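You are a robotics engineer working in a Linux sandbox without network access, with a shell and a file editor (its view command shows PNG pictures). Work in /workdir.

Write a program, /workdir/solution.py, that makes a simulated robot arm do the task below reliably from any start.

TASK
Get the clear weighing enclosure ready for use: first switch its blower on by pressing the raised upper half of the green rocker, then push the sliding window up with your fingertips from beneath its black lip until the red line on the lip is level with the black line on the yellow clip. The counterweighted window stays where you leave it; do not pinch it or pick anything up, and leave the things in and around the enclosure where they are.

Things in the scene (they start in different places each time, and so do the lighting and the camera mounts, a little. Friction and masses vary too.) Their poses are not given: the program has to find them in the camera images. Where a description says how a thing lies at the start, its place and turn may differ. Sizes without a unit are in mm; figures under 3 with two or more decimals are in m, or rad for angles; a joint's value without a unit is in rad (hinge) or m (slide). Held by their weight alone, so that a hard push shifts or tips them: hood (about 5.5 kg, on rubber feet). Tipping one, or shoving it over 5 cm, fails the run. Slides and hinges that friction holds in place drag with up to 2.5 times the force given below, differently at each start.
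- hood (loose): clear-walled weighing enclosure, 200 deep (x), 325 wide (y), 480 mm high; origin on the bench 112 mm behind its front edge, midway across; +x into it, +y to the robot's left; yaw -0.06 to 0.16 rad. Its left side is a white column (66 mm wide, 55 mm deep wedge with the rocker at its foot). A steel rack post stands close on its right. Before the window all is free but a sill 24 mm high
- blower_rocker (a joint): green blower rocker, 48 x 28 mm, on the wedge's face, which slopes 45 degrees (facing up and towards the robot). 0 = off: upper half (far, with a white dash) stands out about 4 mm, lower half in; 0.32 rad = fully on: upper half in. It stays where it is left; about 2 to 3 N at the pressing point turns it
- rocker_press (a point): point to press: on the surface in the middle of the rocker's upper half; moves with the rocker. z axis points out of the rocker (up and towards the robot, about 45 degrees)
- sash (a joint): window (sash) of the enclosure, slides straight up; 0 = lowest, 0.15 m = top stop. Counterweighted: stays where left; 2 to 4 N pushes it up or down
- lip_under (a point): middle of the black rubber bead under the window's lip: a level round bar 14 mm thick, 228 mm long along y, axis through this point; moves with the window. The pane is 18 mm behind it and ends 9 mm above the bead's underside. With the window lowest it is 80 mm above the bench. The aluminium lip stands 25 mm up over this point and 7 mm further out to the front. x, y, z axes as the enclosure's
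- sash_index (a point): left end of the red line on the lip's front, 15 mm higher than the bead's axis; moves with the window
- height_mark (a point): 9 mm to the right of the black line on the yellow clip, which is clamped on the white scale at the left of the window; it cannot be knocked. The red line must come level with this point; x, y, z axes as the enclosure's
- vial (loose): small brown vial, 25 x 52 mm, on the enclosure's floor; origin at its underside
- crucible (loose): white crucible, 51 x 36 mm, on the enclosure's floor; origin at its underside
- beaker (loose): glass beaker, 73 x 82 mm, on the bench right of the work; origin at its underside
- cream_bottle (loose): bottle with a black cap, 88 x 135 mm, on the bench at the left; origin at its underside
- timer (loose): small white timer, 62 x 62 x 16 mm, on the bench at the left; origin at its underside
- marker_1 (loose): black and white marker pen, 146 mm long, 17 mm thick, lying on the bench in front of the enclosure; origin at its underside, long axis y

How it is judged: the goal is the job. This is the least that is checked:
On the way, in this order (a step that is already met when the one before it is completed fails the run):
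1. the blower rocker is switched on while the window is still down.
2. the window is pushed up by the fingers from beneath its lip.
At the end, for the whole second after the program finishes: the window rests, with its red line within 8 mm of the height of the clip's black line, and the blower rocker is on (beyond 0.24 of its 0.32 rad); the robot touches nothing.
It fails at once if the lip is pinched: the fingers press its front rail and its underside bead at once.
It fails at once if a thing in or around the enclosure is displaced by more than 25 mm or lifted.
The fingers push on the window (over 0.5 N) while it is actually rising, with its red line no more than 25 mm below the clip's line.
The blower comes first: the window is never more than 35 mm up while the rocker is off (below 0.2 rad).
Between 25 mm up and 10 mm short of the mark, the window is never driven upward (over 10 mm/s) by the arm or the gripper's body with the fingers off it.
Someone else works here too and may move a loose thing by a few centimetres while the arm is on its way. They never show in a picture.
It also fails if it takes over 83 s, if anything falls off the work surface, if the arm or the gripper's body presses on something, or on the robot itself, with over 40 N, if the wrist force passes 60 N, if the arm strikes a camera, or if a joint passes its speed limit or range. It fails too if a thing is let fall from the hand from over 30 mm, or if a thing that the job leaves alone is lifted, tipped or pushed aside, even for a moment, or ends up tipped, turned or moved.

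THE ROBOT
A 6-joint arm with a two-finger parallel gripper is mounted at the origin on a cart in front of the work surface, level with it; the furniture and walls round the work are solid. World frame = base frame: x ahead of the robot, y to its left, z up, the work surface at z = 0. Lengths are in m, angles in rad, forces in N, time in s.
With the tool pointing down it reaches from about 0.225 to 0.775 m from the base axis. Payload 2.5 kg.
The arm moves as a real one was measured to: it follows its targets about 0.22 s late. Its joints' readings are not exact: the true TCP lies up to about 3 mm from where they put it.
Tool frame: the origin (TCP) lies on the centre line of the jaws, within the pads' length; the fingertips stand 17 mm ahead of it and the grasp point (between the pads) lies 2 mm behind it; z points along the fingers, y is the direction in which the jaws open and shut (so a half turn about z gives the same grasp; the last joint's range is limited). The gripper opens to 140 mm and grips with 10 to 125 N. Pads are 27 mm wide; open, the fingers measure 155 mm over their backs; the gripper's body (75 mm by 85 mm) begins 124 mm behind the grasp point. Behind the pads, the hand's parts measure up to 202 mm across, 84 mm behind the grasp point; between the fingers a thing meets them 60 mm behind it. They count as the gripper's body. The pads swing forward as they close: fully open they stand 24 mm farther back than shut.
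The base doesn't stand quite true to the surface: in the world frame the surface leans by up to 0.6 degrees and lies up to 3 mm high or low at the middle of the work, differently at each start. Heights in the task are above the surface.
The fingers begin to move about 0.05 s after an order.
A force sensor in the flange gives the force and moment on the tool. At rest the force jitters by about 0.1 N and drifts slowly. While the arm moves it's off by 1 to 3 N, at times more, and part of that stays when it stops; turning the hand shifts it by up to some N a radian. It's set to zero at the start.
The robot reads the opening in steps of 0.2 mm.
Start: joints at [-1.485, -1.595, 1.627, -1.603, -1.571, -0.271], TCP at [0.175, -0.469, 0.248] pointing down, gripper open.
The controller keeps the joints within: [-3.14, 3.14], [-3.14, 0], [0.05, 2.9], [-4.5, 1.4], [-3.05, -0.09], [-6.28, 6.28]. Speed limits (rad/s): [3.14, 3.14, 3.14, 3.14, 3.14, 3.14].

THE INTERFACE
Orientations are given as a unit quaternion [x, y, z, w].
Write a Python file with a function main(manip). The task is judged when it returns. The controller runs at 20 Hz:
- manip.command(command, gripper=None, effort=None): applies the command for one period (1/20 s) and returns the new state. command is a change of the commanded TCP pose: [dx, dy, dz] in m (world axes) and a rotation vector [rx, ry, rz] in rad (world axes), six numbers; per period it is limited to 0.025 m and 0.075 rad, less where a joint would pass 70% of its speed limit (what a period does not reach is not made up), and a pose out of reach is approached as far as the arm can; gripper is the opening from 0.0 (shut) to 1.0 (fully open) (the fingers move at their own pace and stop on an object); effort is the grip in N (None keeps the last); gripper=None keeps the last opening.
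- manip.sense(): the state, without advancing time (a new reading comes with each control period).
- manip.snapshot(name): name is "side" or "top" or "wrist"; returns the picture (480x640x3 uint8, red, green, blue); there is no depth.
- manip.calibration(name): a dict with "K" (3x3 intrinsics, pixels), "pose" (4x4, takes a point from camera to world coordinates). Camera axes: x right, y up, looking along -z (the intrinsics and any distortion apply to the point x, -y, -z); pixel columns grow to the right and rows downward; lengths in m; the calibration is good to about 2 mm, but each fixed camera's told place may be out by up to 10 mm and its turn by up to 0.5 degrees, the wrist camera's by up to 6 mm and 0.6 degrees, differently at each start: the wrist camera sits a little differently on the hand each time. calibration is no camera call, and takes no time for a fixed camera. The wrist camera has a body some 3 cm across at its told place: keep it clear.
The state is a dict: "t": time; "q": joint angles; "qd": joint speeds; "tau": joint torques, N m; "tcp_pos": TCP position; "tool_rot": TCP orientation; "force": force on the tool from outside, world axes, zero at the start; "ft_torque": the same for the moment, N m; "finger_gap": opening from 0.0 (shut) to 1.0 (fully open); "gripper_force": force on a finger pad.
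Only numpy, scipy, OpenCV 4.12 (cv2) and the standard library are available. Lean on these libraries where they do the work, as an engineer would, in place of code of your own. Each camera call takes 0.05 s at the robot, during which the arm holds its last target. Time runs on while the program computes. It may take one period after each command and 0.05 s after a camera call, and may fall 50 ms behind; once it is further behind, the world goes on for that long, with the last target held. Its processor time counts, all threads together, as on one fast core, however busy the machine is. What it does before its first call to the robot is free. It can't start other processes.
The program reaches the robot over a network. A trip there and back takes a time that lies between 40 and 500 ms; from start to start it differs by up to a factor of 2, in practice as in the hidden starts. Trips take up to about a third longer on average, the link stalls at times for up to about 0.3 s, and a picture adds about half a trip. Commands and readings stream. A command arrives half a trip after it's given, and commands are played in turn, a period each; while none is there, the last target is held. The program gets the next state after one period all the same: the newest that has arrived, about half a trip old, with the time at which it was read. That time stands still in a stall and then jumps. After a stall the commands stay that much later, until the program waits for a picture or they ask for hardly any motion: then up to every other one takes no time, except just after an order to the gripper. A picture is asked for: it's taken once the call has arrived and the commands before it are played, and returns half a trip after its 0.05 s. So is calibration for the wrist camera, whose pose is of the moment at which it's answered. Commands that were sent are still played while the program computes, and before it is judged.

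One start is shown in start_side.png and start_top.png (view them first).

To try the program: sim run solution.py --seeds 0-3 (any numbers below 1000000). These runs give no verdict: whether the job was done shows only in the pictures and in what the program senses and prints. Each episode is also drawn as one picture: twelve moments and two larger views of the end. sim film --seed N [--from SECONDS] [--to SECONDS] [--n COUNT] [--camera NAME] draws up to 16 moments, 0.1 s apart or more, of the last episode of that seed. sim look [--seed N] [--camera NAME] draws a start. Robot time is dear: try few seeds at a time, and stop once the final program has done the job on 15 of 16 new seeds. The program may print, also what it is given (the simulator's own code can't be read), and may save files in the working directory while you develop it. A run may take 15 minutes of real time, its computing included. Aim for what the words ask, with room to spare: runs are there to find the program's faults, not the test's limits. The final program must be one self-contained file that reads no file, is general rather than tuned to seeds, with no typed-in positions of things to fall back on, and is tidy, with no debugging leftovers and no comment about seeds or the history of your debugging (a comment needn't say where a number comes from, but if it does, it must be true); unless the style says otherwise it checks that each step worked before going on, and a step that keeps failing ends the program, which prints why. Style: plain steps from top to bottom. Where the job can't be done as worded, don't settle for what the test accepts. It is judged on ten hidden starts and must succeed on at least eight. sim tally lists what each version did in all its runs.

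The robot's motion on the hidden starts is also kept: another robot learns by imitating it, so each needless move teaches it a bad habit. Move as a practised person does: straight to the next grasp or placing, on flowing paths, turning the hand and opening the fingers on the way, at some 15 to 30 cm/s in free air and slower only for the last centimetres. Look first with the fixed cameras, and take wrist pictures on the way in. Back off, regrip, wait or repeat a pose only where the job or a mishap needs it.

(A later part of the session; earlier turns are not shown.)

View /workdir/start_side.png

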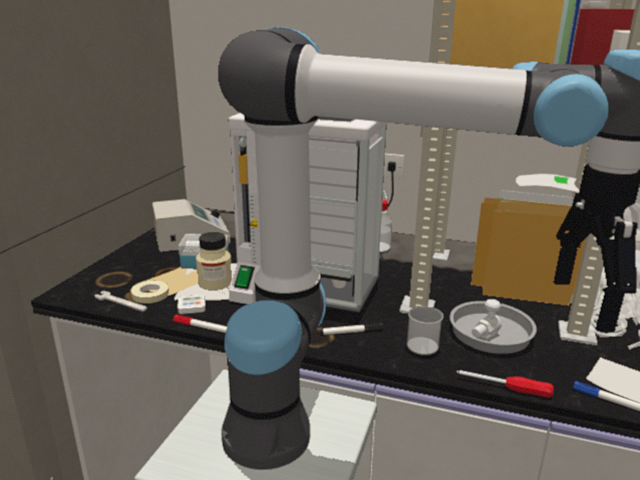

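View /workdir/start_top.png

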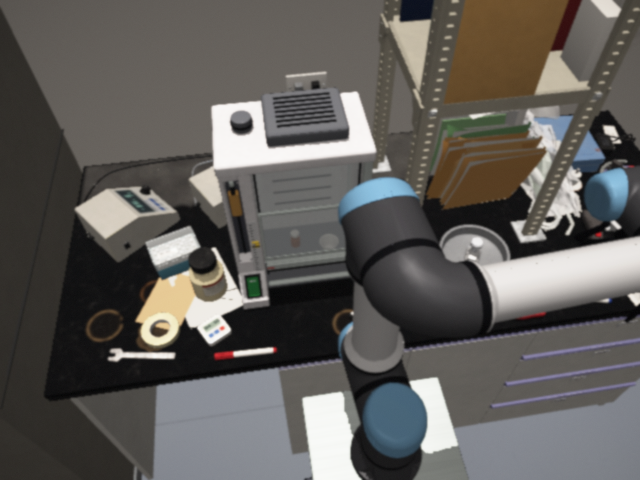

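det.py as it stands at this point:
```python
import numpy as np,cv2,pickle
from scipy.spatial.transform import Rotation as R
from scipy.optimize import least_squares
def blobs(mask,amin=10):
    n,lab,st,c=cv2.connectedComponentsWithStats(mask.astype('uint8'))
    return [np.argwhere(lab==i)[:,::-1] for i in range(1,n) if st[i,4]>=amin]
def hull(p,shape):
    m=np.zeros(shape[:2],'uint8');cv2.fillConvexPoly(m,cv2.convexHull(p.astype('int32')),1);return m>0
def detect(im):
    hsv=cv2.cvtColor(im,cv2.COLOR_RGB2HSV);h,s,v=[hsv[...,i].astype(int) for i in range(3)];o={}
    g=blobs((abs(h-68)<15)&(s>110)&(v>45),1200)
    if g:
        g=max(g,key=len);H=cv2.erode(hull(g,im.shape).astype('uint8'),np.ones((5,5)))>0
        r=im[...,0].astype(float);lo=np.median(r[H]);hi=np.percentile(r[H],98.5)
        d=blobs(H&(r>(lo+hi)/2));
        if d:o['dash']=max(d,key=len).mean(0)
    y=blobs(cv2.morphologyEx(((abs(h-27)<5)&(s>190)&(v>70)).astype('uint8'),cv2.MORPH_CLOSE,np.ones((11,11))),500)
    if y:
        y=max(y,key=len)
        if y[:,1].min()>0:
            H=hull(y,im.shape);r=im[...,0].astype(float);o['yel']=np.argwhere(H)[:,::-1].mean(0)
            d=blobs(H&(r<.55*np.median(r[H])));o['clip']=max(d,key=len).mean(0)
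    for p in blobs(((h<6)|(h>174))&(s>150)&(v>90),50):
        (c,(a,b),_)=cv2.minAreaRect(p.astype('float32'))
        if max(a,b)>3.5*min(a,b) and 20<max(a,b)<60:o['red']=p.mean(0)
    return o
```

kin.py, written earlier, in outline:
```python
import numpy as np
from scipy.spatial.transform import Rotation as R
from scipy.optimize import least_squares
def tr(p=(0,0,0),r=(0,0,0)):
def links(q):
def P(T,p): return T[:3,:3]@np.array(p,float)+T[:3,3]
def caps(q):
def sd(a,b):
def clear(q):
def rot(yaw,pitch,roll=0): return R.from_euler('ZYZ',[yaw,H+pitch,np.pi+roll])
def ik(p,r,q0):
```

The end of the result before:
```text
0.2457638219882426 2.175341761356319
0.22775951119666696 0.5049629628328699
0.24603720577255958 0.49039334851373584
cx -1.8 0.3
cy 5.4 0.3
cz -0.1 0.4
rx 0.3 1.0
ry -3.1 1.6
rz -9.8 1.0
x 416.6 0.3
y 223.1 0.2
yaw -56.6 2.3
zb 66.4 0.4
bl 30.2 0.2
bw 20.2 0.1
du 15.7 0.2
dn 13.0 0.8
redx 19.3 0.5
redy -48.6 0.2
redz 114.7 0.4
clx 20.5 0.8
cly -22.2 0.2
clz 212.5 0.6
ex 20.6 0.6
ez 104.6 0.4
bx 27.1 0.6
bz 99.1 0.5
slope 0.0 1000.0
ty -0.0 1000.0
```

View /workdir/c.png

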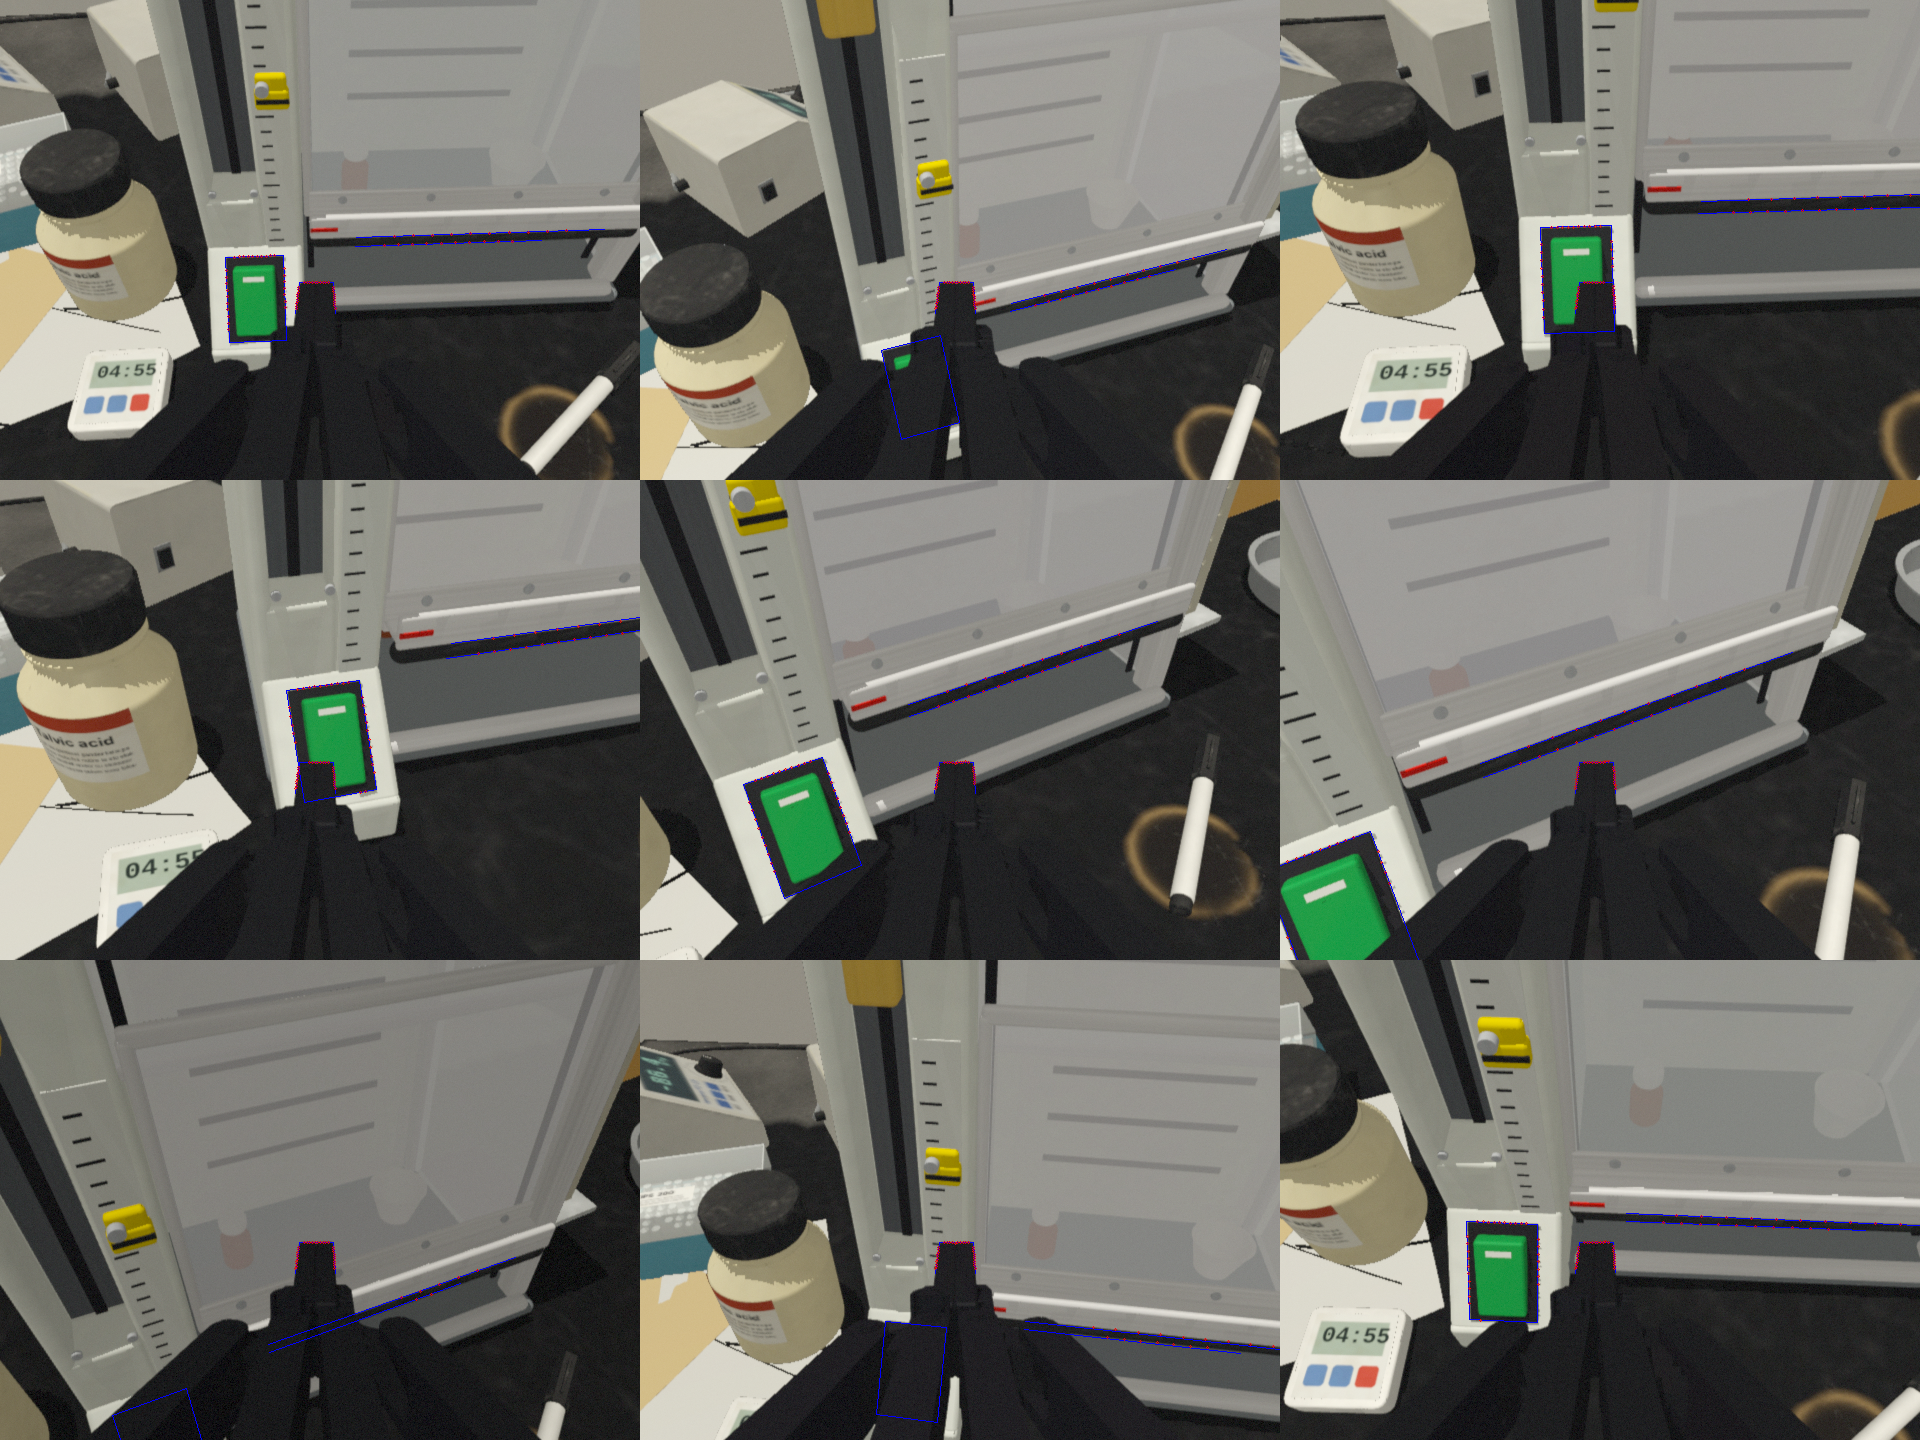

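```bash
cd /workdir; mkdir -p looks; for s in $(seq 10 39); do f=$(sim look --seed $s --camera top | awk '{print $2}'); mv $f looks/t$s.png; done
cat > t3.py <<'E'
from det import *
import glob
np.set_printoptions(precision=3,suppress=True)
L=pickle.load(open('data/sv0.pkl','rb'))
def bp(c,u,v,z):
    P=c['pose'];r=P[:3,:3]@(np.linalg.inv(c['K'])@[u,v,1]*[1,-1,-1]);return P[:3,3]+r*(z-P[2,3])/r[2]
o=[]
for f in sorted(glob.glob('looks/*'))+['p0_top.png']:
    im=cv2.imread(f)[...,::-1];h,s,v=cv2.cvtColor(im,cv2.COLOR_RGB2HSV).astype(int).transpose(2,0,1)
    b=blobs((abs(h-66)<18)&(s>100)&(v>40),15);b.sort(key=len,reverse=True)
    o.append(bp(L[0]['c'],*b[0].mean(0),.074));print(f,[len(x) for x in b],o[-1],np.median(np.c_[h[tuple(b[0].T[::-1])],s[tuple(b[0].T[::-1])],v[tuple(b[0].T[::-1])]],0))
print(np.min(o,0),np.max(o,0))
cv2.imwrite('c.png',np.hstack([cv2.resize(L[i]['im'][...,::-1],None,fx=1.5,fy=1.5) for i in (1,4)]))
E
python t3.py
```

View /workdir/c.png

```text
looks/t10.png [196] [0.435 0.233 0.074] [ 64. 142. 126.]
looks/t11.png [225] [0.412 0.216 0.074] [ 66. 164.  98.]
looks/t12.png [231] [0.44  0.273 0.074] [ 66. 165. 142.]
looks/t13.png [209] [0.504 0.191 0.074] [ 66. 150. 119.]
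looks/t14.png [234] [0.402 0.225 0.074] [ 65. 163. 159.]
looks/t15.png [218] [0.42  0.204 0.074] [ 65. 148. 141.]
looks/t16.png [214] [0.458 0.206 0.074] [ 66.  166.5  93. ]
looks/t17.png [211] [0.471 0.207 0.074] [ 63. 142.  97.]
looks/t18.png [224] [0.433 0.203 0.074] [ 65. 165. 137.]
looks/t19.png [194] [0.443 0.228 0.074] [ 65. 145. 127.]
looks/t20.png [239] [0.434 0.244 0.074] [ 66. 164. 142.]
looks/t21.png [186] [0.48  0.188 0.074] [ 65. 136.  79.]
looks/t22.png [241] [0.381 0.232 0.074] [ 66. 166. 148.]
looks/t23.png [239] [0.419 0.243 0.074] [ 65. 164. 107.]
looks/t24.png [226] [0.477 0.205 0.074] [ 66.  166.5 107. ]
looks/t25.png [191] [0.405 0.267 0.074] [ 64. 134. 100.]
looks/t26.png [207] [0.48  0.171 0.074] [ 66. 157. 129.]
looks/t27.png [204] [0.467 0.225 0.074] [ 65.  166.   92.5]
looks/t28.png [233] [0.389 0.244 0.074] [ 67. 166.  85.]
looks/t29.png [218] [0.429 0.189 0.074] [ 65. 164. 125.]
looks/t30.png [202] [0.441 0.164 0.074] [ 66. 151. 110.]
looks/t31.png [209] [0.416 0.197 0.074] [ 66. 164.  76.]
looks/t32.png [224] [0.464 0.181 0.074] [ 68. 167. 153.]
looks/t33.png [229] [0.435 0.219 0.074] [ 67. 167. 148.]
looks/t34.png [205] [0.413 0.195 0.074] [ 63. 145. 129.]
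looks/t35.png [209] [0.381 0.254 0.074] [ 64. 136. 117.]
looks/t36.png [200] [0.472 0.162 0.074] [ 65. 150. 100.]
looks/t37.png [236] [0.386 0.214 0.074] [ 65.  165.5 124. ]
looks/t38.png [231] [0.391 0.17  0.074] [ 66. 156. 135.]
looks/t39.png [227] [0.424 0.222 0.074] [ 66. 165. 139.]
p0_top.png [233] [0.415 0.217 0.074] [ 65. 164. 120.]
[0.381 0.162 0.074] [0.504 0.273 0.074]
```

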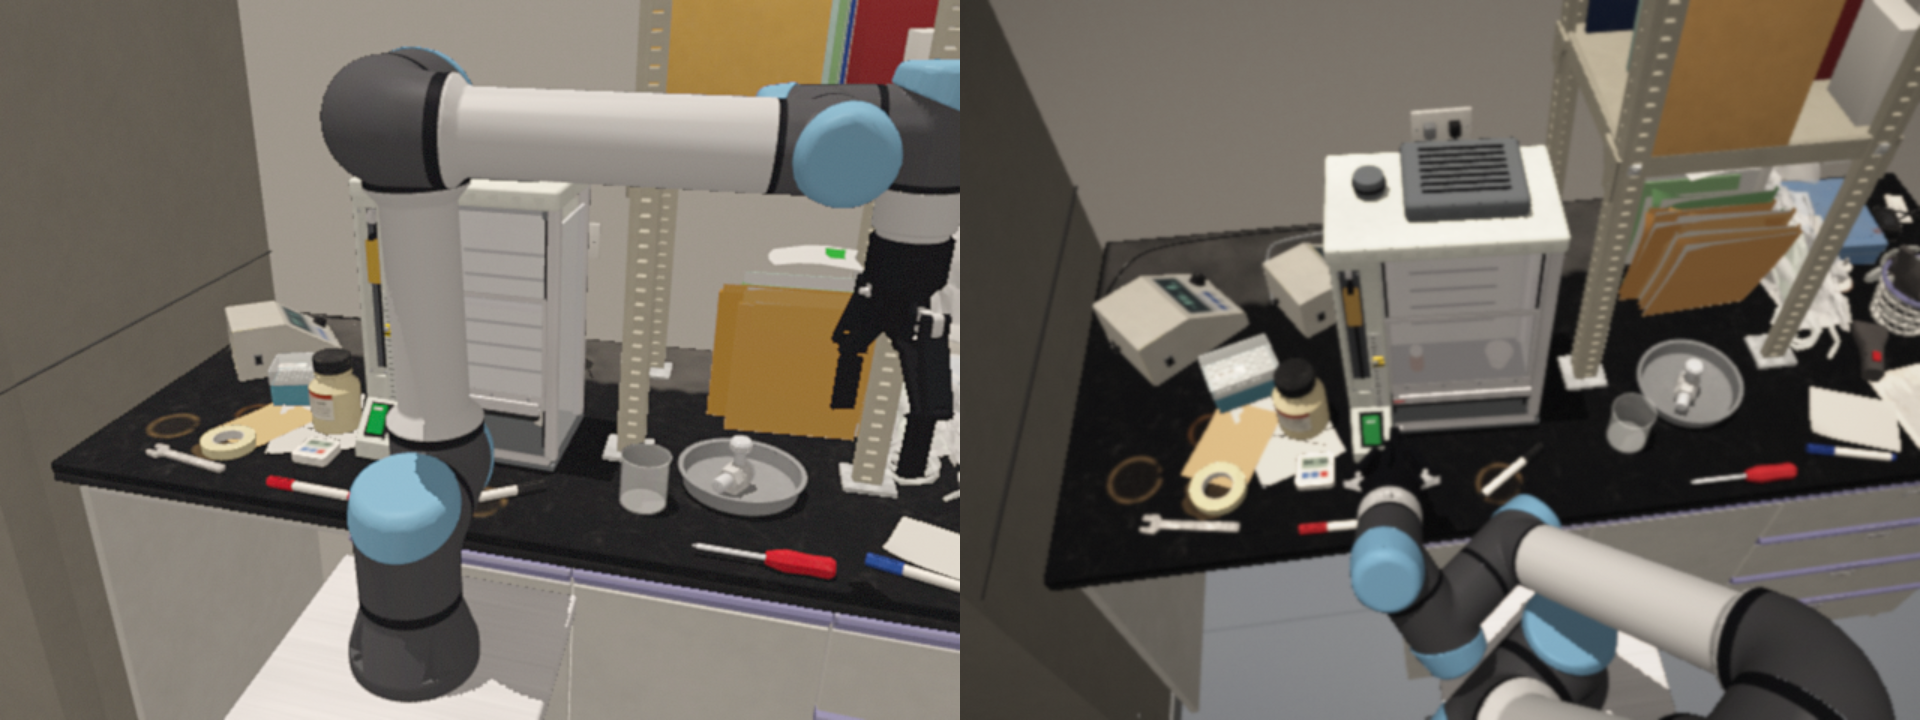

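```bash
cd /workdir; cat > solution.py <<'E'
"""Switch the weighing enclosure's blower on, then push its window up to the clip.

The top camera finds the rocker roughly; wrist pictures fit a model of the enclosure's
front. Both pushes are made with the shut fingers, pointing forward and down. The hand
comes in from the left, as the arm would fold into itself if it stood square to the window.

Enclosure frame: origin on the bench under the middle of the rocker's black bezel,
x into the enclosure, y to the left, z up.
"""
import cv2
import numpy as np
from scipy.interpolate import BPoly
from scipy.ndimage import gaussian_filter1d, map_coordinates
from scipy.optimize import least_squares
from scipy.spatial.transform import Rotation

PERIOD = 0.05
X, Y, Z = np.eye(3)

# The enclosure's front, in its own frame.
FACE_UP = np.array([1, 0, 1]) / np.sqrt(2)       # up the wedge's slope
FACE_OUT = np.array([-1, 0, 1]) / np.sqrt(2)     # out of it
BEZEL = np.array([0, 0, 0.0664])
BEZEL_CORNERS = [BEZEL + 0.0302 * a * FACE_UP + 0.0202 * b * Y
                 for a, b in ((1, 1), (1, -1), (-1, -1), (-1, 1))]
DASH_OFF = BEZEL + 0.0157 * FACE_UP + 0.0130 * FACE_OUT
DASH_ON = BEZEL + 0.0185 * FACE_UP + 0.0080 * FACE_OUT
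PRESS_POINT = BEZEL + 0.011 * FACE_UP + 0.0123 * FACE_OUT    # with the rocker off
RED_LINE = np.array([0.0195, -0.0486, 0.095])    # its middle, with the window lowest
CLIP_LINE = np.array([0.0205, -0.0222, 0.095])   # its middle, if set for the lowest window
LIP_EDGE = np.array([[0.0206, -0.06, 0.085], [0.0206, -0.25, 0.085]])  # rail meets bead
PUSH_POINT = np.array([0.027, -0.135, 0.080])    # on the bead's axis, clear of the wedge
BEAD_RADIUS = 0.007

# The shut fingers, in the tool frame; +x is the camera's side.
PAD_HALF_WIDTH, TIP_HALF_THICKNESS, TIP_AHEAD = 0.0135, 0.0075, 0.017
TIP_OUTLINE = np.array([[PAD_HALF_WIDTH, side * TIP_HALF_THICKNESS, z] for side, z in
                        ((-1, -0.02), (-1, TIP_AHEAD), (1, TIP_AHEAD), (1, -0.02))])
# The part of a wrist picture that the shut hand may cover.
HAND_IN_PICTURE = np.float32([[280, 262], [362, 262], [378, 310], [392, 340], [440, 345],
                              [580, 480], [60, 480], [200, 345], [250, 340], [264, 310]])

PITCH = np.radians(33)          # slope of the fingers' upper side
SWING = np.radians(45)          # the hand points this far right of the line from the base
LEVEL_TOLERANCE = 0.004
TRIES = 3


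class Failed(Exception):
    """A step could not be done."""


def unit(v):
    return v / np.linalg.norm(v)


def transform(position, rotation):
    matrix = np.eye(4)
    matrix[:3, :3], matrix[:3, 3] = rotation.as_matrix(), position
    return matrix


def tool_pose(state):
    return transform(state["tcp_pos"], Rotation.from_quat(state["tool_rot"]))


# ---------------------------------------------------------------- pictures

def project(K, camera, points):
    rays = (points - camera[:3, 3]) @ camera[:3, :3] * [1, -1, -1]
    return (rays @ K.T)[..., :2] / rays[..., 2:]


def point_at_height(K, camera, pixel, height):
    ray = camera[:3, :3] @ (np.linalg.solve(K, [*pixel, 1]) * [1, -1, -1])
    return camera[:3, 3] + ray * (height - camera[2, 3]) / ray[2]


def blobs(mask, min_area):
    """The pixels (column, row) of each blob, largest first."""
    count, labels, stats, _ = cv2.connectedComponentsWithStats(mask.astype(np.uint8))
    found = [cv2.findNonZero((labels == i).astype(np.uint8))[:, 0]
             for i in range(1, count) if stats[i, cv2.CC_STAT_AREA] >= min_area]
    return sorted(found, key=len, reverse=True)


def filled(blob, shape):
    return cv2.fillConvexPoly(np.zeros(shape, np.uint8), cv2.convexHull(blob), 1)


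def colour_mask(image, hue, spread, saturation):
    hsv = cv2.cvtColor(image, cv2.COLOR_RGB2HSV)
    turn = np.abs((hsv[..., 0].astype(np.int16) - hue + 90) % 180 - 90)
    return (turn <= spread) & (hsv[..., 1] >= saturation) & (hsv[..., 2] >= 40)


def green_blobs(image, min_area):
    return blobs(colour_mask(image, 66, 17, 100), min_area)


def find_dash(image):
    """The middle of the white dash on the green rocker, or None."""
    for rocker in green_blobs(image, 800)[:1]:
        inside = cv2.erode(filled(rocker, image.shape[:2]), np.ones((5, 5))) > 0
        red = image[..., 0]
        green_level, white_level = np.percentile(red[inside], [50, 98.5])
        for dash in blobs(inside & (red > (green_level + white_level) / 2), 30)[:1]:
            return dash.mean(0)
    return None


def find_clip_line(image):
    """The middle of the black line on the yellow clip, or None."""
    yellow = colour_mask(image, 27, 5, 185).astype(np.uint8)
    for clip in blobs(cv2.morphologyEx(yellow, cv2.MORPH_CLOSE, np.ones((13, 13))), 400):
        inside = filled(clip, yellow.shape) > 0
        red = image[..., 0]
        for line in blobs(inside & (red < 0.55 * np.median(red[inside])), 40)[:1]:
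            if is_bar(line):
                return line.mean(0)
    return None


def find_red_line(image, expected):
    """The middle of the red bar nearest to the expected pixel, or None."""
    bars = [b.mean(0) for b in blobs(colour_mask(image, 0, 7, 150), 40) if is_bar(b)]
    bars = [b for b in bars if np.linalg.norm(b - expected) < 90]
    return min(bars, key=lambda b: np.linalg.norm(b - expected), default=None)


def is_bar(blob):
    """Whether a blob is short, thin and wholly inside the picture."""
    thickness, length = sorted(cv2.minAreaRect(blob)[1])
    whole = blob.min() > 0 and (blob.max(0) < [639, 479]).all()
    return whole and 15 < length < 80 and length > 3 * thickness


def find_edge(grey, ends, reach, behind_hand):
    """Points near a segment at which the picture turns from dark to light, going left."""
    along = unit(ends[1] - ends[0])
    steps = np.arange(-reach, reach + 0.1, 0.25)[:, None] * [along[1], -along[0]]
    points = []
    for centre in np.linspace(*ends, 16)[2:-2]:
        if not (5 < centre[0] < 635 and 5 < centre[1] < 475):
            continue
        if behind_hand and cv2.pointPolygonTest(HAND_IN_PICTURE, tuple(centre), False) >= 0:
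            continue
        profile = map_coordinates(grey, (centre + steps).T[::-1], order=1, mode="nearest")
        slope = gaussian_filter1d(profile, 3, order=1)
        best = slope.argmax()
        if slope[best] > 2 and 0 < best < len(steps) - 1:
            points.append(centre + steps[best])
    return np.reshape(points, (-1, 2))


# ---------------------------------------------------------------- what is known of the scene

class Scene:
    """The enclosure and the wrist camera's mount, refined with each wrist picture."""

    # Slices of the estimate. SASH and MARK are heights over the lowest window; ROCKER
    # runs from 0 (off) to 1 (on).
    MOUNT_SHIFT, MOUNT_TURN, PLACE, TURN = (slice(i, i + 3) for i in (0, 3, 6, 9))
    SASH, MARK, ROCKER = 12, 13, 14
    SLID = [6, 7, 11]           # what changes if someone moves the enclosure

    def __init__(self, manip, place):
        self.manip = manip
        calibration = manip.calibration("wrist")
        self.K = calibration["K"]
        self.told_mount = np.linalg.inv(tool_pose(manip.sense())) @ calibration["pose"]
        self.x = np.r_[np.zeros(6), place[:2], 0, 0, 0, 0.05, 0.01, 0.1, 0]
        self.covariance = np.diag(np.r_[[0.003] * 3, [0.006] * 3, 0.03, 0.03, 0.002,
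                                        0.005, 0.005, 0.07, 0.02, 0.05, 0.02] ** 2)
        self.mark_seen = False

    @property
    def turn(self):
        return Rotation.from_rotvec(self.x[self.TURN])

    @property
    def shortfall(self):
        """How far the red line is below the clip's line."""
        return self.x[self.MARK] - self.x[self.SASH]

    def world(self, point):
        return self.x[self.PLACE] + self.turn.apply(point)

    def expect(self, index, value, doubt):
        """Note that the hand has changed one entry of the estimate."""
        self.x[index] = value
        self.covariance[index, index] += doubt ** 2

    def view(self, x, tool):
        """The pixels at which estimate x puts each landmark and the ends of each edge."""
        mount = self.told_mount @ transform(x[self.MOUNT_SHIFT],
                                            Rotation.from_rotvec(x[self.MOUNT_TURN]))
        enclosure = transform(x[self.PLACE], Rotation.from_rotvec(x[self.TURN]))
        camera = np.linalg.inv(enclosure) @ tool @ mount
        dash, red, clip, *ends = project(self.K, camera, np.vstack([
            DASH_OFF + x[self.ROCKER] * (DASH_ON - DASH_OFF), RED_LINE + x[self.SASH] * Z,
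            CLIP_LINE + x[self.MARK] * Z, LIP_EDGE + x[self.SASH] * Z, BEZEL_CORNERS]))
        tip = project(self.K, mount, TIP_OUTLINE)
        edges = {("lip", 0): ends[:2]}
        edges.update({("bezel", i): [ends[2 + i], ends[2 + (i + 1) % 4]] for i in range(4)})
        edges.update({("tip", i): tip[i:i + 2] for i in range(3)})
        return {"dash": dash, "red": red, "clip": clip}, edges

    def look(self):
        """Fit the estimate to a wrist picture; return the names of the landmarks in it."""
        image = self.manip.snapshot("wrist")
        tool = tool_pose(self.manip.sense())
        grey = cv2.cvtColor(image, cv2.COLOR_RGB2GRAY).astype(np.float32)
        self.covariance[self.SLID, self.SLID] += np.array([0.03, 0.03, 0.05]) ** 2
        prior, weight = self.x.copy(), np.linalg.cholesky(np.linalg.inv(self.covariance)).T
        landmarks = {"dash": find_dash(image), "clip": find_clip_line(image)}
        landmarks = {name: pixel for name, pixel in landmarks.items() if pixel is not None}
        edge_points = {}

        def residuals(x):
            pixels, edges = self.view(x, tool)
            rows = [weight @ (x - prior)]
            rows += [(pixels[name] - pixel) / 0.5 for name, pixel in landmarks.items()]
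            for name, points in edge_points.items():
                along = unit(edges[name][1] - edges[name][0])
                off = (points - edges[name][0]) @ [along[1], -along[0]]
                rows.append(off / (1 + off ** 2) ** 0.25)     # stray points count less
            return np.concatenate(rows)

        def fit():
            result = least_squares(residuals, self.x, x_scale="jac", method="lm",
                                   ftol=1e-3, xtol=1e-4)
            self.x = result.x
            return result.jac

        fit()
        red = find_red_line(image, self.view(self.x, tool)[0]["red"])
        if red is None or not landmarks:
            return set(landmarks)
        landmarks["red"] = red
        fit()
        for reach in (20, 6, 3):
            for name, ends in self.view(self.x, tool)[1].items():
                edge_points[name] = find_edge(grey, ends, reach, name[0] != "tip")
            jacobian = fit()
        self.covariance = np.linalg.inv(jacobian.T @ jacobian)
        self.mark_seen |= "clip" in landmarks
        return set(landmarks)


# ---------------------------------------------------------------- motion

class Arm:
    """Streams smooth motions of the commanded pose, with the fingers shut."""

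    def __init__(self, manip):
        self.manip = manip
        state = manip.sense()
        self.position = np.array(state["tcp_pos"])
        self.rotation = Rotation.from_quat(state["tool_rot"])

    def step(self, position, rotation):
        change = np.r_[position - self.position, (rotation * self.rotation.inv()).as_rotvec()]
        self.position, self.rotation = position, rotation
        return self.manip.command(change, gripper=0.0, effort=40)

    def move(self, poses, speed):
        """Follow the Bezier curve with these control poses, which ends at the last."""
        start = self.rotation
        controls = [np.r_[p, (r * start.inv()).as_rotvec()]
                    for p, r in [(self.position, start), *poses]]
        curve = BPoly(np.array(controls)[:, None], [0, 1])
        u = np.linspace(0, 1, 200)
        strides = np.linalg.norm(np.diff(curve(u), axis=0) * np.repeat([1, 0.15], 3), axis=1)
        length = np.r_[0, np.cumsum(strides)]
        ramp = np.hanning(12)
        pace = np.convolve(np.ones(max(1, round(length[-1] / speed / PERIOD))), ramp[1:-1])
        for pose in curve(np.interp(np.cumsum(pace) / pace.sum() * length[-1], length, u)):
            self.step(pose[:3], Rotation.from_rotvec(pose[3:]) * start)

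    def settle(self):
        """Let the arm catch up with its target."""
        for _ in range(5):
            self.step(self.position, self.rotation)


def hand_for(scene, point):
    """The hand's orientation for work at a point of the enclosure, camera uppermost."""
    target = scene.world(point)
    heading = np.arctan2(target[1], target[0]) - SWING - scene.x[Scene.TURN][2]
    swing = np.arctan(np.tan(heading) * np.cos(PITCH))
    return scene.turn * Rotation.from_euler("YZX", [np.pi / 2 + PITCH, np.pi, swing])


def survey_pose(scene):
    """Above and before the rocker, with the rocker, lip and clip in the wrist's view."""
    hand = hand_for(scene, BEZEL)
    return scene.world(BEZEL) - hand.apply([-0.038, -0.040, 0.150]), hand


def press_pose(scene, gap):
    """The fingertips' leading corner this far out from the rocker's upper half."""
    hand = hand_for(scene, BEZEL)
    corner = [-PAD_HALF_WIDTH, -TIP_HALF_THICKNESS, TIP_AHEAD]
    return scene.world(PRESS_POINT + 0.004 * Y + gap * FACE_OUT) - hand.apply(corner), hand


def between_pose(scene):
    """Between the rocker and the lip, with both in the wrist's view."""
    return scene.world(BEZEL + [-0.055, -0.060, 0.040]), hand_for(scene, PUSH_POINT / 2)


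def lip_pose(scene, sash, gap, back=0.0):
    """The fingers' upper side `gap` under the bead of a window at height `sash`.

    With `back` at 0 the fingertips reach just past the bead.
    """
    hand = hand_for(scene, PUSH_POINT)
    touch = [PAD_HALF_WIDTH + BEAD_RADIUS, 0, TIP_AHEAD - 0.016 + back]
    return scene.world(PUSH_POINT + (sash - gap) * Z) - hand.apply(touch), hand


def check_pose(scene):
    """Drawn back from the raised lip, with the red line and the clip in the wrist's view."""
    position, hand = lip_pose(scene, scene.x[Scene.MARK], 0.02, back=0.055)
    return position + scene.turn.apply(0.02 * Y), hand


def swing_in(scene):
    """Control poses of the swing from the start, inside the rack and the enclosure."""
    position, hand = survey_pose(scene)
    down = [Rotation.from_euler("ZY", [yaw + np.pi, np.pi]) for yaw in (-0.7, 0.0)]
    return [(np.array([0.30, -0.24, 0.25]), down[0]),
            (np.array([0.30, -0.02, 0.24]), down[1]),
            (np.array([0.27, 0.12, 0.20]), down[1]),
            (position, hand)]


# ---------------------------------------------------------------- the steps

def find_rocker(manip):
    """The rocker's rough place, from the top camera."""
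    calibration = manip.calibration("top")
    for _ in range(TRIES):
        for blob in green_blobs(manip.snapshot("top"), 60)[:1]:
            return point_at_height(calibration["K"], calibration["pose"], blob.mean(0),
                                   BEZEL[2] + 0.008)
    raise Failed("the top camera does not show the green rocker")


def look_for(arm, scene, wanted, pose):
    """Take a wrist picture; aim anew with `pose` if a wanted landmark is not in it."""
    for _ in range(TRIES):
        arm.settle()
        missing = wanted - scene.look()
        if not missing:
            return
        arm.move([pose(scene)], 0.15)
    raise Failed(f"the wrist camera does not show: {', '.join(sorted(missing))}")


def press_rocker(arm, scene):
    """Press the rocker's upper half until it meets its stop."""
    arm.move([press_pose(scene, 0.04), press_pose(scene, 0.006)], 0.15)
    start, inward = arm.position, scene.turn.apply(-FACE_OUT)
    state = arm.manip.sense()
    resting_force, depth = np.array(state["force"]), 0.0
    for _ in range(160):
        # The target stays only a little ahead of the reported position, which bounds
        # the force however late the readings come.
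        reached = (state["tcp_pos"] - start) @ inward
        depth = np.clip(reached + 0.003, depth, depth + 0.0006)
        state = arm.step(start + depth * inward, arm.rotation)
        if (resting_force - state["force"]) @ inward > 12 or depth > 0.02:
            break
    scene.expect(Scene.ROCKER, 0.5, 1.0)


def push_window(arm, scene):
    """Slip the fingertips under the lip, raise it to the mark and draw back."""
    sash, mark = scene.x[[Scene.SASH, Scene.MARK]]
    arm.move([lip_pose(scene, sash, 0.008, back=0.06), lip_pose(scene, sash, 0.008, back=0.03),
              lip_pose(scene, sash, 0.008)], 0.15)
    arm.move([lip_pose(scene, mark, 0.0)], 0.10)
    arm.move([lip_pose(scene, mark, 0.012, back=0.01), check_pose(scene)], 0.15)
    scene.expect(Scene.SASH, mark, 0.03)


def prepare_enclosure(manip):
    scene = Scene(manip, find_rocker(manip))
    arm = Arm(manip)

    arm.move(swing_in(scene), 0.30)
    look_for(arm, scene, {"dash", "red", "clip"}, survey_pose)

    for _ in range(TRIES):
        press_rocker(arm, scene)
        arm.move([press_pose(scene, 0.04), between_pose(scene)], 0.18)
        look_for(arm, scene, {"dash", "red"}, between_pose)
        if scene.x[Scene.ROCKER] > 0.0:
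            break
    else:
        raise Failed("the rocker does not switch on")

    for _ in range(TRIES):
        push_window(arm, scene)
        look_for(arm, scene, {"red", "clip"}, check_pose)
        if scene.shortfall < LEVEL_TOLERANCE:
            break
    if abs(scene.shortfall) > LEVEL_TOLERANCE:
        raise Failed(f"the red line is {-1000 * scene.shortfall:+.1f} mm off the clip's line")
    print(f"Blower on; the red line is {-1000 * scene.shortfall:+.1f} mm off the clip's line.")


def main(manip):
    try:
        prepare_enclosure(manip)
    except Failed as reason:
        print(f"Stopped: {reason}.")
E
cat > plancheck.py <<'E'
from kin import *
import solution as S,pickle,itertools,sys
np.set_printoptions(precision=2,suppress=True,linewidth=170)
L=pickle.load(open('data/sv0.pkl','rb'))
def jac(q):
    T=links(q)[-1];J=np.zeros((6,6))
    for i in range(6):
        d=q.copy();d[i]+=1e-5;U=links(d)[-1];J[:,i]=np.r_[U[:3,3]-T[:3,3],R.from_matrix(U[:3,:3]@T[:3,:3].T).as_rotvec()]/1e-5
    return T,J
class M:
    def __init__(s): s.p=L[2]['s']['tcp_pos'].copy();s.r=R.from_quat(L[2]['s']['tool_rot']);s.q=Q0.copy();s.log=[]
    def sense(s): return L[2]['s']
    def calibration(s,n): return L[2]['c']
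    def command(s,c,**k):
        s.p=s.p+c[:3];s.r=R.from_rotvec(c[3:])*s.r
        for i in range(2):
            T,J=jac(s.q);s.q=s.q+np.linalg.solve(J,np.r_[s.p-T[:3,3],(s.r*R.from_matrix(T[:3,:3]).inv()).as_rotvec()])
        s.log.append(s.q.copy())
hp=np.array([[x,sy*w,.017-t] for t,w,h in((.03,.0075,.0135),(.06,.0075,.0135),(.07,.025,.018),(.1,.04,.018),(.13,.052,.018),(.17,.065,.02)) for sy in(1,-1) for x in(h,-h)])
def box(p,lo,hi): return np.linalg.norm(np.maximum(0,np.maximum(np.array(lo)-p,p-np.array(hi))),axis=-1)
def env(q,sc,hand):
    o=[];inv=lambda p:sc.turn.inv().apply(p-sc.x[6:9])
    for n,(a,b,r) in caps(q).items():
        p=np.linspace(a,b,6);o+=[(box(inv(p),[.018,-.295,0],[.23,.035,.48]).min()-r,n+'-hood'),(box(p,[.455,-.55,0],[.9,-.1,1.2]).min()-r,n+'-rack')]
    T=links(q)[-1];p=inv(hp@T[:3,:3].T+T[:3,3]);o.append((box(p,[.018,-.04,0],[.23,.035,.48]).min(),'hand-col'))
    if hand:o.append((np.maximum(box(p,[-.037,-.035,0],[.02,.035,.1]),(p-S.BEZEL)@S.FACE_OUT-.012).min(),'hand-wedge'))
    return min(o)
for x,y,yaw in [(.38,.16,.16),(.38,.16,-.06),(.38,.28,.16),(.38,.28,-.06),(.5,.16,.16),(.5,.28,-.06),(.43,.22,.05)]:
    m=M();sc=S.Scene(m,np.array([x,y]));sc.x[11]=yaw;sc.x[12]=0;sc.x[13]=.135;a=S.Arm(m);print(x,y,yaw)
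    def seg(n,f,view=False):
        m.log=[m.q.copy()];f();Q=np.array(m.log)
        print('  %-7s'%n,'%.1fs'%(len(Q)/20),'vmax %.2f'%(abs(np.diff(Q,axis=0)).max()*20),'q3max %.2f q4min %.2f q5min %.2f'%(Q[:,2].max(),Q[:,3].min(),Q[:,4].min()),'%.3f %s'%min(clear(q) for q in Q[::2]),'%.3f %s'%min(env(q,sc,n in('swing','push')) for q in Q[::2]),end=' ')
        if view:
            p,e=sc.view(sc.x,S.transform(a.position,a.rotation));print({k:v.round().astype(int).tolist() for k,v in p.items()},e['bezel',2][0].round(),end='')
        print()
    seg('swing',lambda:a.move(S.swing_in(sc),.3),1)
    seg('press',lambda:a.move([S.press_pose(sc,.04),S.press_pose(sc,-.005)],.15))
    seg('betw',lambda:a.move([S.press_pose(sc,.04),S.between_pose(sc)],.18),1)
    seg('push',lambda:S.push_window(a,sc),1)
E
time python plancheck.py
```

```text
0.38 0.16 0.16
  swing   3.0s vmax 2.54 q3max 2.61 q4min -2.45 q5min -2.62 0.037 g-f1 0.060 cam-hood {'dash': [265, 264], 'red': [322, 231], 'clip': [339, 54]} [291. 323.]
  press   1.4s vmax 1.48 q3max 2.71 q4min -3.59 q5min -2.62 0.037 g-f1 0.023 hand-col 
  betw    1.1s vmax 0.67 q3max 2.80 q4min -3.59 q5min -2.59 0.034 w2-u0 0.023 hand-col {'dash': [119, 270], 'red': [213, 216], 'clip': [214, -109]} [171. 357.]
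  push    4.1s vmax 1.20 q3max 2.80 q4min -4.14 q5min -2.70 0.027 g-f1 0.007 hand-wedge {'dash': [75, 485], 'red': [234, 207], 'clip': [169, 214]} [125. 544.]
0.38 0.16 -0.06
  swing   3.0s vmax 2.62 q3max 2.61 q4min -2.44 q5min -2.57 0.040 g-f1 0.007 cam-hood {'dash': [262, 264], 'red': [327, 233], 'clip': [317, 53]} [291. 325.]
  press   1.4s vmax 1.31 q3max 2.70 q4min -3.50 q5min -2.57 0.040 g-f1 0.025 hand-col 
  betw    1.0s vmax 0.93 q3max 2.78 q4min -3.50 q5min -2.56 0.040 g-f1 0.025 hand-col {'dash': [142, 260], 'red': [238, 213], 'clip': [203, -101]} [192. 346.]
  push    4.1s vmax 1.18 q3max 2.78 q4min -3.97 q5min -2.63 0.036 g-f1 0.018 hand-wedge {'dash': [79, 454], 'red': [205, 204], 'clip': [135, 208]} [128. 515.]
0.38 0.28 0.16
  swing   3.2s vmax 2.07 q3max 2.56 q4min -2.74 q5min -2.52 0.043 g-f1 0.078 cam-hood {'dash': [262, 264], 'red': [327, 233], 'clip': [315, 53]} [291. 325.]
  press   1.4s vmax 0.96 q3max 2.58 q4min -3.50 q5min -2.52 0.043 g-f1 0.025 hand-col 
  betw    1.0s vmax 0.60 q3max 2.67 q4min -3.50 q5min -2.50 0.043 g-f1 0.025 hand-col {'dash': [146, 258], 'red': [242, 212], 'clip': [202, -99]} [195. 344.]
  push    4.0s vmax 0.89 q3max 2.67 q4min -3.87 q5min -2.57 0.040 g-f1 0.022 hand-wedge {'dash': [81, 446], 'red': [198, 203], 'clip': [128, 207]} [130. 507.]
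0.38 0.28 -0.06
  swing   3.2s vmax 2.15 q3max 2.57 q4min -2.72 q5min -2.50 0.044 g-f1 0.014 cam-hood {'dash': [259, 265], 'red': [330, 236], 'clip': [290, 51]} [290. 327.]
  press   1.4s vmax 0.91 q3max 2.58 q4min -3.47 q5min -2.50 0.044 g-f1 0.026 hand-col 
  betw    1.0s vmax 0.76 q3max 2.65 q4min -3.47 q5min -2.49 0.044 g-f1 0.026 hand-col {'dash': [172, 251], 'red': [268, 210], 'clip': [198, -91]} [218. 335.]
  push    4.0s vmax 0.99 q3max 2.70 q4min -3.77 q5min -2.53 0.042 g-f1 0.038 hand-wedge {'dash': [96, 419], 'red': [179, 198], 'clip': [110, 200]} [142. 482.]
0.5 0.16 0.16
  swing   3.1s vmax 1.99 q3max 2.50 q4min -3.01 q5min -2.57 0.039 g-f1 0.076 cam-rack {'dash': [266, 264], 'red': [319, 229], 'clip': [346, 55]} [291. 322.]
  press   1.4s vmax 0.84 q3max 2.50 q4min -3.62 q5min -2.57 0.039 g-f1 0.022 hand-col 
  betw    1.1s vmax 0.45 q3max 2.56 q4min -3.72 q5min -2.50 0.043 g-f1 0.022 hand-col {'dash': [115, 273], 'red': [207, 217], 'clip': [217, -111]} [166. 361.]
  push    4.1s vmax 0.55 q3max 2.56 q4min -3.97 q5min -2.61 0.037 g-f1 0.006 hand-wedge {'dash': [76, 488], 'red': [237, 207], 'clip': [172, 215]} [125. 546.]
0.5 0.28 -0.06
  swing   3.4s vmax 1.65 q3max 2.41 q4min -2.98 q5min -2.44 0.047 g-f1 0.075 cam-rack {'dash': [261, 265], 'red': [329, 235], 'clip': [305, 52]} [291. 326.]
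  press   1.4s vmax 0.55 q3max 2.40 q4min -3.42 q5min -2.44 0.047 g-f1 0.026 hand-col 
  betw    1.0s vmax 0.38 q3max 2.45 q4min -3.42 q5min -2.43 0.048 g-f1 0.025 hand-col {'dash': [160, 254], 'red': [256, 211], 'clip': [199, -95]} [208. 339.]
  push    4.0s vmax 0.56 q3max 2.46 q4min -3.69 q5min -2.48 0.045 g-f1 0.032 hand-wedge {'dash': [91, 427], 'red': [185, 200], 'clip': [115, 202]} [138. 490.]
0.43 0.22 0.05
  swing   3.1s vmax 1.96 q3max 2.55 q4min -2.79 q5min -2.52 0.043 g-f1 0.079 cam-rack {'dash': [263, 264], 'red': [326, 233], 'clip': [321, 53]} [292. 325.]
  press   1.4s vmax 0.92 q3max 2.57 q4min -3.52 q5min -2.52 0.043 g-f1 0.025 hand-col 
  betw    1.0s vmax 0.52 q3max 2.65 q4min -3.52 q5min -2.50 0.043 g-f1 0.025 hand-col {'dash': [141, 261], 'red': [237, 213], 'clip': [204, -101]} [190. 346.]
  push    4.1s vmax 0.76 q3max 2.65 q4min -3.88 q5min -2.57 0.039 g-f1 0.020 hand-wedge {'dash': [79, 452], 'red': [203, 203], 'clip': [133, 208]} [128. 513.]

real	0m4.099s
user	0m4.456s
sys	0m0.098s
```

```bash
cd /workdir; python - <<'E'
s=open('solution.py').read()
a=s.index("    down = [Rotation");b=s.index("# ---------------------------------------------------------------- the steps")
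s=s[:a]+'''    turn = Slerp([0, 1], Rotation.concatenate([arm.rotation, hand]))
    return [(np.array(point), turn(share)) for point, share in SWING_IN] + [(position, hand)]


'''+s[b:]
s=s.replace("def swing_in(scene)","def swing_in(arm, scene)").replace("arm.move(swing_in(scene), 0.30)","arm.move(swing_in(arm, scene), 0.28)").replace("import Rotation","import Rotation, Slerp")
s=s.replace("LEVEL_TOLERANCE = 0.004","""# Free-air control points of the swing round the base, each with its share of the hand's turn.
SWING_IN = [((0.30, -0.22, 0.25), 0.1), ((0.29, 0.0, 0.22), 0.3)]
LEVEL_TOLERANCE = 0.004""").replace("SWING = np.radians(45)          #","SLANT = np.radians(43)          #").replace("- SWING -","- SLANT -")
s=s.replace("[0.027, -0.135, 0.080])    # on the bead's axis, clear of the wedge","[0.027, -0.154, 0.080])    # the middle of the bead's axis")
s=s.replace("[-0.038, -0.040, 0.150]","[-0.042, -0.065, 0.150]")
open('solution.py','w').write(s)
s=open('plancheck.py').read().replace("S.swing_in(sc),.3","S.swing_in(a,sc),.28").replace("for x,y,yaw in [","if __name__=='__main__':\n  for x,y,yaw in [")
open('plancheck.py','w').write(s)
E
cat > t4.py <<'E'
from plancheck import *
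for v in [(.30,-.22,.1,.29,0,.3),(.30,-.22,.1,.29,0,.1),(.32,-.22,.0,.29,0.05,.2),(.30,-.22,.3,.29,0,.5),(.32,-.2,.1,.32,0.05,.4),(.30,-.2,.0,.29,.05,0.),(.30,-.2,.0,.34,.1,0.3)]:
  S.SWING_IN=[((v[0],v[1],.25),v[2]),((v[3],v[4],.22),v[5])];print(v)
  for x,y,yaw in [(.38,.16,.16),(.39,.17,-.06),(.39,.28,-.06),(.5,.16,.16)]:
    m=M();sc=S.Scene(m,np.array([x,y]));sc.x[11]=yaw;a=S.Arm(m);a.move(S.swing_in(a,sc),.28);Q=np.array(m.log)
    print('   ',abs(np.diff(Q,axis=0)).max(0)*20,abs(np.diff(Q,axis=0)).sum(0)-abs(Q[-1]-Q[0]),'q3max %.2f'%Q[:,2].max(),'%.3f %s'%min(clear(q) for q in Q[::2]),'%.3f %s'%min(env(q,sc,1) for q in Q[::2]))
E
python t4.py; python plancheck.py | grep -v swing
```

```text
(0.3, -0.22, 0.1, 0.29, 0, 0.3)
    [2.29 0.85 0.52 0.89 1.34 1.25] [0.   0.94 0.   0.   0.12 0.03] q3max 2.68 0.039 g-f1 0.122 kn-hood
    [2.25 0.88 0.5  1.03 1.32 1.25] [0.   0.92 0.   0.   0.14 0.02] q3max 2.68 0.044 g-f1 0.079 kn-hood
    [2.23 1.04 0.5  1.27 1.19 1.33] [0.   1.37 0.   0.   0.25 0.1 ] q3max 2.64 0.048 g-f1 0.088 kn-hood
    [1.71 1.09 0.52 1.8  0.97 0.98] [0.   1.41 0.   0.   0.08 0.47] q3max 2.57 0.043 g-f1 0.130 hand-col
(0.3, -0.22, 0.1, 0.29, 0, 0.1)
    [2.11 0.74 0.49 1.02 1.26 1.09] [0.   0.78 0.   0.   0.07 0.09] q3max 2.68 0.039 g-f1 0.113 kn-hood
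    [2.05 0.77 0.48 1.15 1.25 1.07] [0.   0.76 0.   0.01 0.08 0.07] q3max 2.68 0.044 g-f1 0.072 kn-hood
    [1.93 0.93 0.47 1.4  1.04 1.09] [0.   1.15 0.   0.03 0.14 0.19] q3max 2.64 0.048 g-f1 0.077 kn-hood
    [1.58 1.02 0.49 1.96 0.95 0.93] [-0.    1.26  0.    0.    0.05  0.6 ] q3max 2.57 0.043 g-f1 0.122 cam-rack
(0.32, -0.22, 0.0, 0.29, 0.05, 0.2)
    [2.   0.65 0.51 1.08 1.21 1.02] [0.   0.7  0.   0.01 0.04 0.13] q3max 2.68 0.039 g-f1 0.105 kn-hood
    [1.99 0.68 0.53 1.23 1.23 1.04] [-0.    0.67  0.    0.02  0.05  0.12] q3max 2.68 0.044 g-f1 0.063 kn-hood
    [1.86 0.9  0.41 1.45 1.02 1.03] [0.   1.07 0.   0.03 0.11 0.22] q3max 2.64 0.048 g-f1 0.069 kn-hood
    [1.59 1.   0.42 2.12 0.96 1.07] [-0.    1.22  0.    0.01  0.03  0.68] q3max 2.57 0.043 g-f1 0.116 kn-rack
(0.3, -0.22, 0.3, 0.29, 0, 0.5)
    [2.92 1.01 0.66 1.16 1.72 1.81] [0.   1.33 0.   0.04 0.37 0.13] q3max 2.68 0.039 g-f1 0.130 hand-col
    [2.92 1.06 0.65 1.24 1.7  1.86] [0.   1.3  0.   0.05 0.4  0.1 ] q3max 2.68 0.044 g-f1 0.096 kn-hood
    [14.72  3.18  2.95 12.21  4.24 14.74] [1.06 2.36 0.16 1.61 1.15 1.7 ] q3max 2.64 0.048 g-f1 0.108 kn-hood
    [2.   1.15 0.67 1.5  1.14 1.22] [0.   1.72 0.   0.   0.24 0.36] q3max 2.57 0.043 g-f1 0.130 hand-col
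(0.32, -0.2, 0.1, 0.32, 0.05, 0.4)
    [1.98 0.69 0.49 0.79 1.2  1.02] [0.   0.75 0.   0.   0.1  0.01] q3max 2.68 0.039 g-f1 0.104 kn-hood
    [1.94 0.72 0.48 0.95 1.2  1.02] [-0.    0.73  0.    0.    0.12  0.01] q3max 2.68 0.044 g-f1 0.066 kn-hood
    [1.91 0.94 0.48 1.18 1.06 1.06] [0.   1.19 0.   0.   0.22 0.07] q3max 2.64 0.048 g-f1 0.071 kn-hood
    [1.6  1.04 0.5  1.89 0.93 0.91] [-0.    1.31  0.    0.    0.07  0.5 ] q3max 2.57 0.043 g-f1 0.120 kn-rack
(0.3, -0.2, 0.0, 0.29, 0.05, 0.0)
    [1.96 0.56 0.61 1.21 1.25 0.97] [-0.    0.59  0.    0.11  0.02  0.21] q3max 2.68 0.039 g-f1 0.101 kn-hood
    [1.9  0.58 0.61 1.33 1.25 0.95] [0.   0.56 0.   0.12 0.02 0.19] q3max 2.68 0.044 g-f1 0.064 kn-hood
    [1.72 0.8  0.44 1.57 0.99 0.92] [0.   0.92 0.   0.13 0.05 0.34] q3max 2.64 0.048 g-f1 0.066 kn-hood
    [1.53 0.94 0.52 2.25 1.   1.2 ] [0.   1.13 0.   0.1  0.01 0.8 ] q3max 2.57 0.043 g-f1 0.116 cam-rack
(0.3, -0.2, 0.0, 0.34, 0.1, 0.3)
    [1.78 0.53 0.6  0.95 1.18 0.93] [0.   0.54 0.   0.01 0.05 0.1 ] q3max 2.68 0.039 g-f1 0.090 kn-hood
    [1.74 0.52 0.61 1.11 1.19 0.92] [0.   0.51 0.   0.02 0.06 0.1 ] q3max 2.68 0.044 g-f1 0.060 kn-hood
    [1.63 0.75 0.43 1.34 0.94 0.89] [0.   0.93 0.   0.03 0.11 0.18] q3max 2.64 0.048 g-f1 0.061 kn-hood
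    [1.49 0.91 0.54 2.23 0.95 1.15] [0.   1.15 0.   0.01 0.03 0.72] q3max 2.57 0.043 g-f1 0.111 cam-rack
0.38 0.16 0.16
  press   1.4s vmax 1.40 q3max 2.74 q4min -3.66 q5min -2.58 0.039 g-f1 0.023 hand-col 
  betw    1.1s vmax 0.69 q3max 2.81 q4min -3.66 q5min -2.58 0.031 w2-u0 0.023 hand-col {'dash': [121, 270], 'red': [214, 216], 'clip': [213, -108]} [172. 357.]
  push    4.2s vmax 1.11 q3max 2.81 q4min -4.24 q5min -2.68 0.025 g-f1 0.007 hand-wedge {'dash': [30, 508], 'red': [191, 213], 'clip': [117, 222]} [ 87. 567.]
0.38 0.16 -0.06
  press   1.4s vmax 1.25 q3max 2.73 q4min -3.56 q5min -2.53 0.043 g-f1 0.025 hand-col 
  betw    1.1s vmax 0.91 q3max 2.78 q4min -3.56 q5min -2.55 0.038 w2-u1 0.025 hand-col {'dash': [143, 260], 'red': [239, 213], 'clip': [203, -100]} [193. 345.]
  push    4.2s vmax 1.16 q3max 2.79 q4min -4.09 q5min -2.62 0.035 g-f1 0.029 hand-wedge {'dash': [35, 469], 'red': [158, 209], 'clip': [80, 214]} [ 90. 531.]
0.38 0.28 0.16
  press   1.4s vmax 0.88 q3max 2.64 q4min -3.56 q5min -2.46 0.046 g-f1 0.025 hand-col 
  betw    1.0s vmax 0.61 q3max 2.68 q4min -3.56 q5min -2.48 0.044 g-f1 0.025 hand-col {'dash': [148, 258], 'red': [244, 212], 'clip': [202, -99]} [197. 343.]
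  push    4.2s vmax 0.86 q3max 2.69 q4min -3.96 q5min -2.55 0.041 g-f1 0.035 hand-wedge {'dash': [39, 458], 'red': [150, 207], 'clip': [72, 211]} [ 93. 521.]
0.38 0.28 -0.06
  press   1.4s vmax 0.83 q3max 2.65 q4min -3.53 q5min -2.44 0.048 g-f1 0.026 hand-col 
  betw    1.0s vmax 0.78 q3max 2.66 q4min -3.53 q5min -2.47 0.045 g-f1 0.026 hand-col {'dash': [173, 250], 'red': [270, 210], 'clip': [198, -91]} [220. 334.]
  push    4.2s vmax 1.02 q3max 2.74 q4min -3.87 q5min -2.52 0.043 g-f1 0.052 hand-wedge {'dash': [58, 426], 'red': [131, 201], 'clip': [58, 203]} [107. 489.]
0.5 0.16 0.16
  press   1.4s vmax 0.73 q3max 2.57 q4min -3.66 q5min -2.50 0.043 g-f1 0.022 hand-col 
  betw    1.1s vmax 0.40 q3max 2.57 q4min -3.74 q5min -2.47 0.044 g-f1 0.022 hand-col {'dash': [116, 272], 'red': [209, 217], 'clip': [216, -110]} [167. 360.]
  push    4.2s vmax 0.49 q3max 2.57 q4min -4.03 q5min -2.57 0.039 g-f1 0.006 hand-wedge {'dash': [30, 509], 'red': [193, 214], 'clip': [119, 223]} [ 87. 569.]
0.5 0.28 -0.06
  press   1.4s vmax 0.51 q3max 2.48 q4min -3.47 q5min -2.38 0.051 g-f1 0.026 hand-col 
  betw    1.0s vmax 0.38 q3max 2.46 q4min -3.47 q5min -2.41 0.049 g-f1 0.026 hand-col {'dash': [162, 253], 'red': [259, 211], 'clip': [199, -94]} [210. 338.]
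  push    4.2s vmax 0.54 q3max 2.49 q4min -3.75 q5min -2.45 0.047 g-f1 0.048 hand-wedge {'dash': [51, 435], 'red': [135, 203], 'clip': [60, 205]} [102. 498.]
0.43 0.22 0.05
  press   1.4s vmax 0.83 q3max 2.63 q4min -3.57 q5min -2.46 0.046 g-f1 0.025 hand-col 
  betw    1.0s vmax 0.53 q3max 2.66 q4min -3.57 q5min -2.48 0.044 g-f1 0.025 hand-col {'dash': [142, 260], 'red': [239, 213], 'clip': [203, -100]} [192. 345.]
  push    4.2s vmax 0.73 q3max 2.66 q4min -3.97 q5min -2.55 0.041 g-f1 0.031 hand-wedge {'dash': [36, 466], 'red': [155, 208], 'clip': [77, 213]} [ 91. 528.]
```

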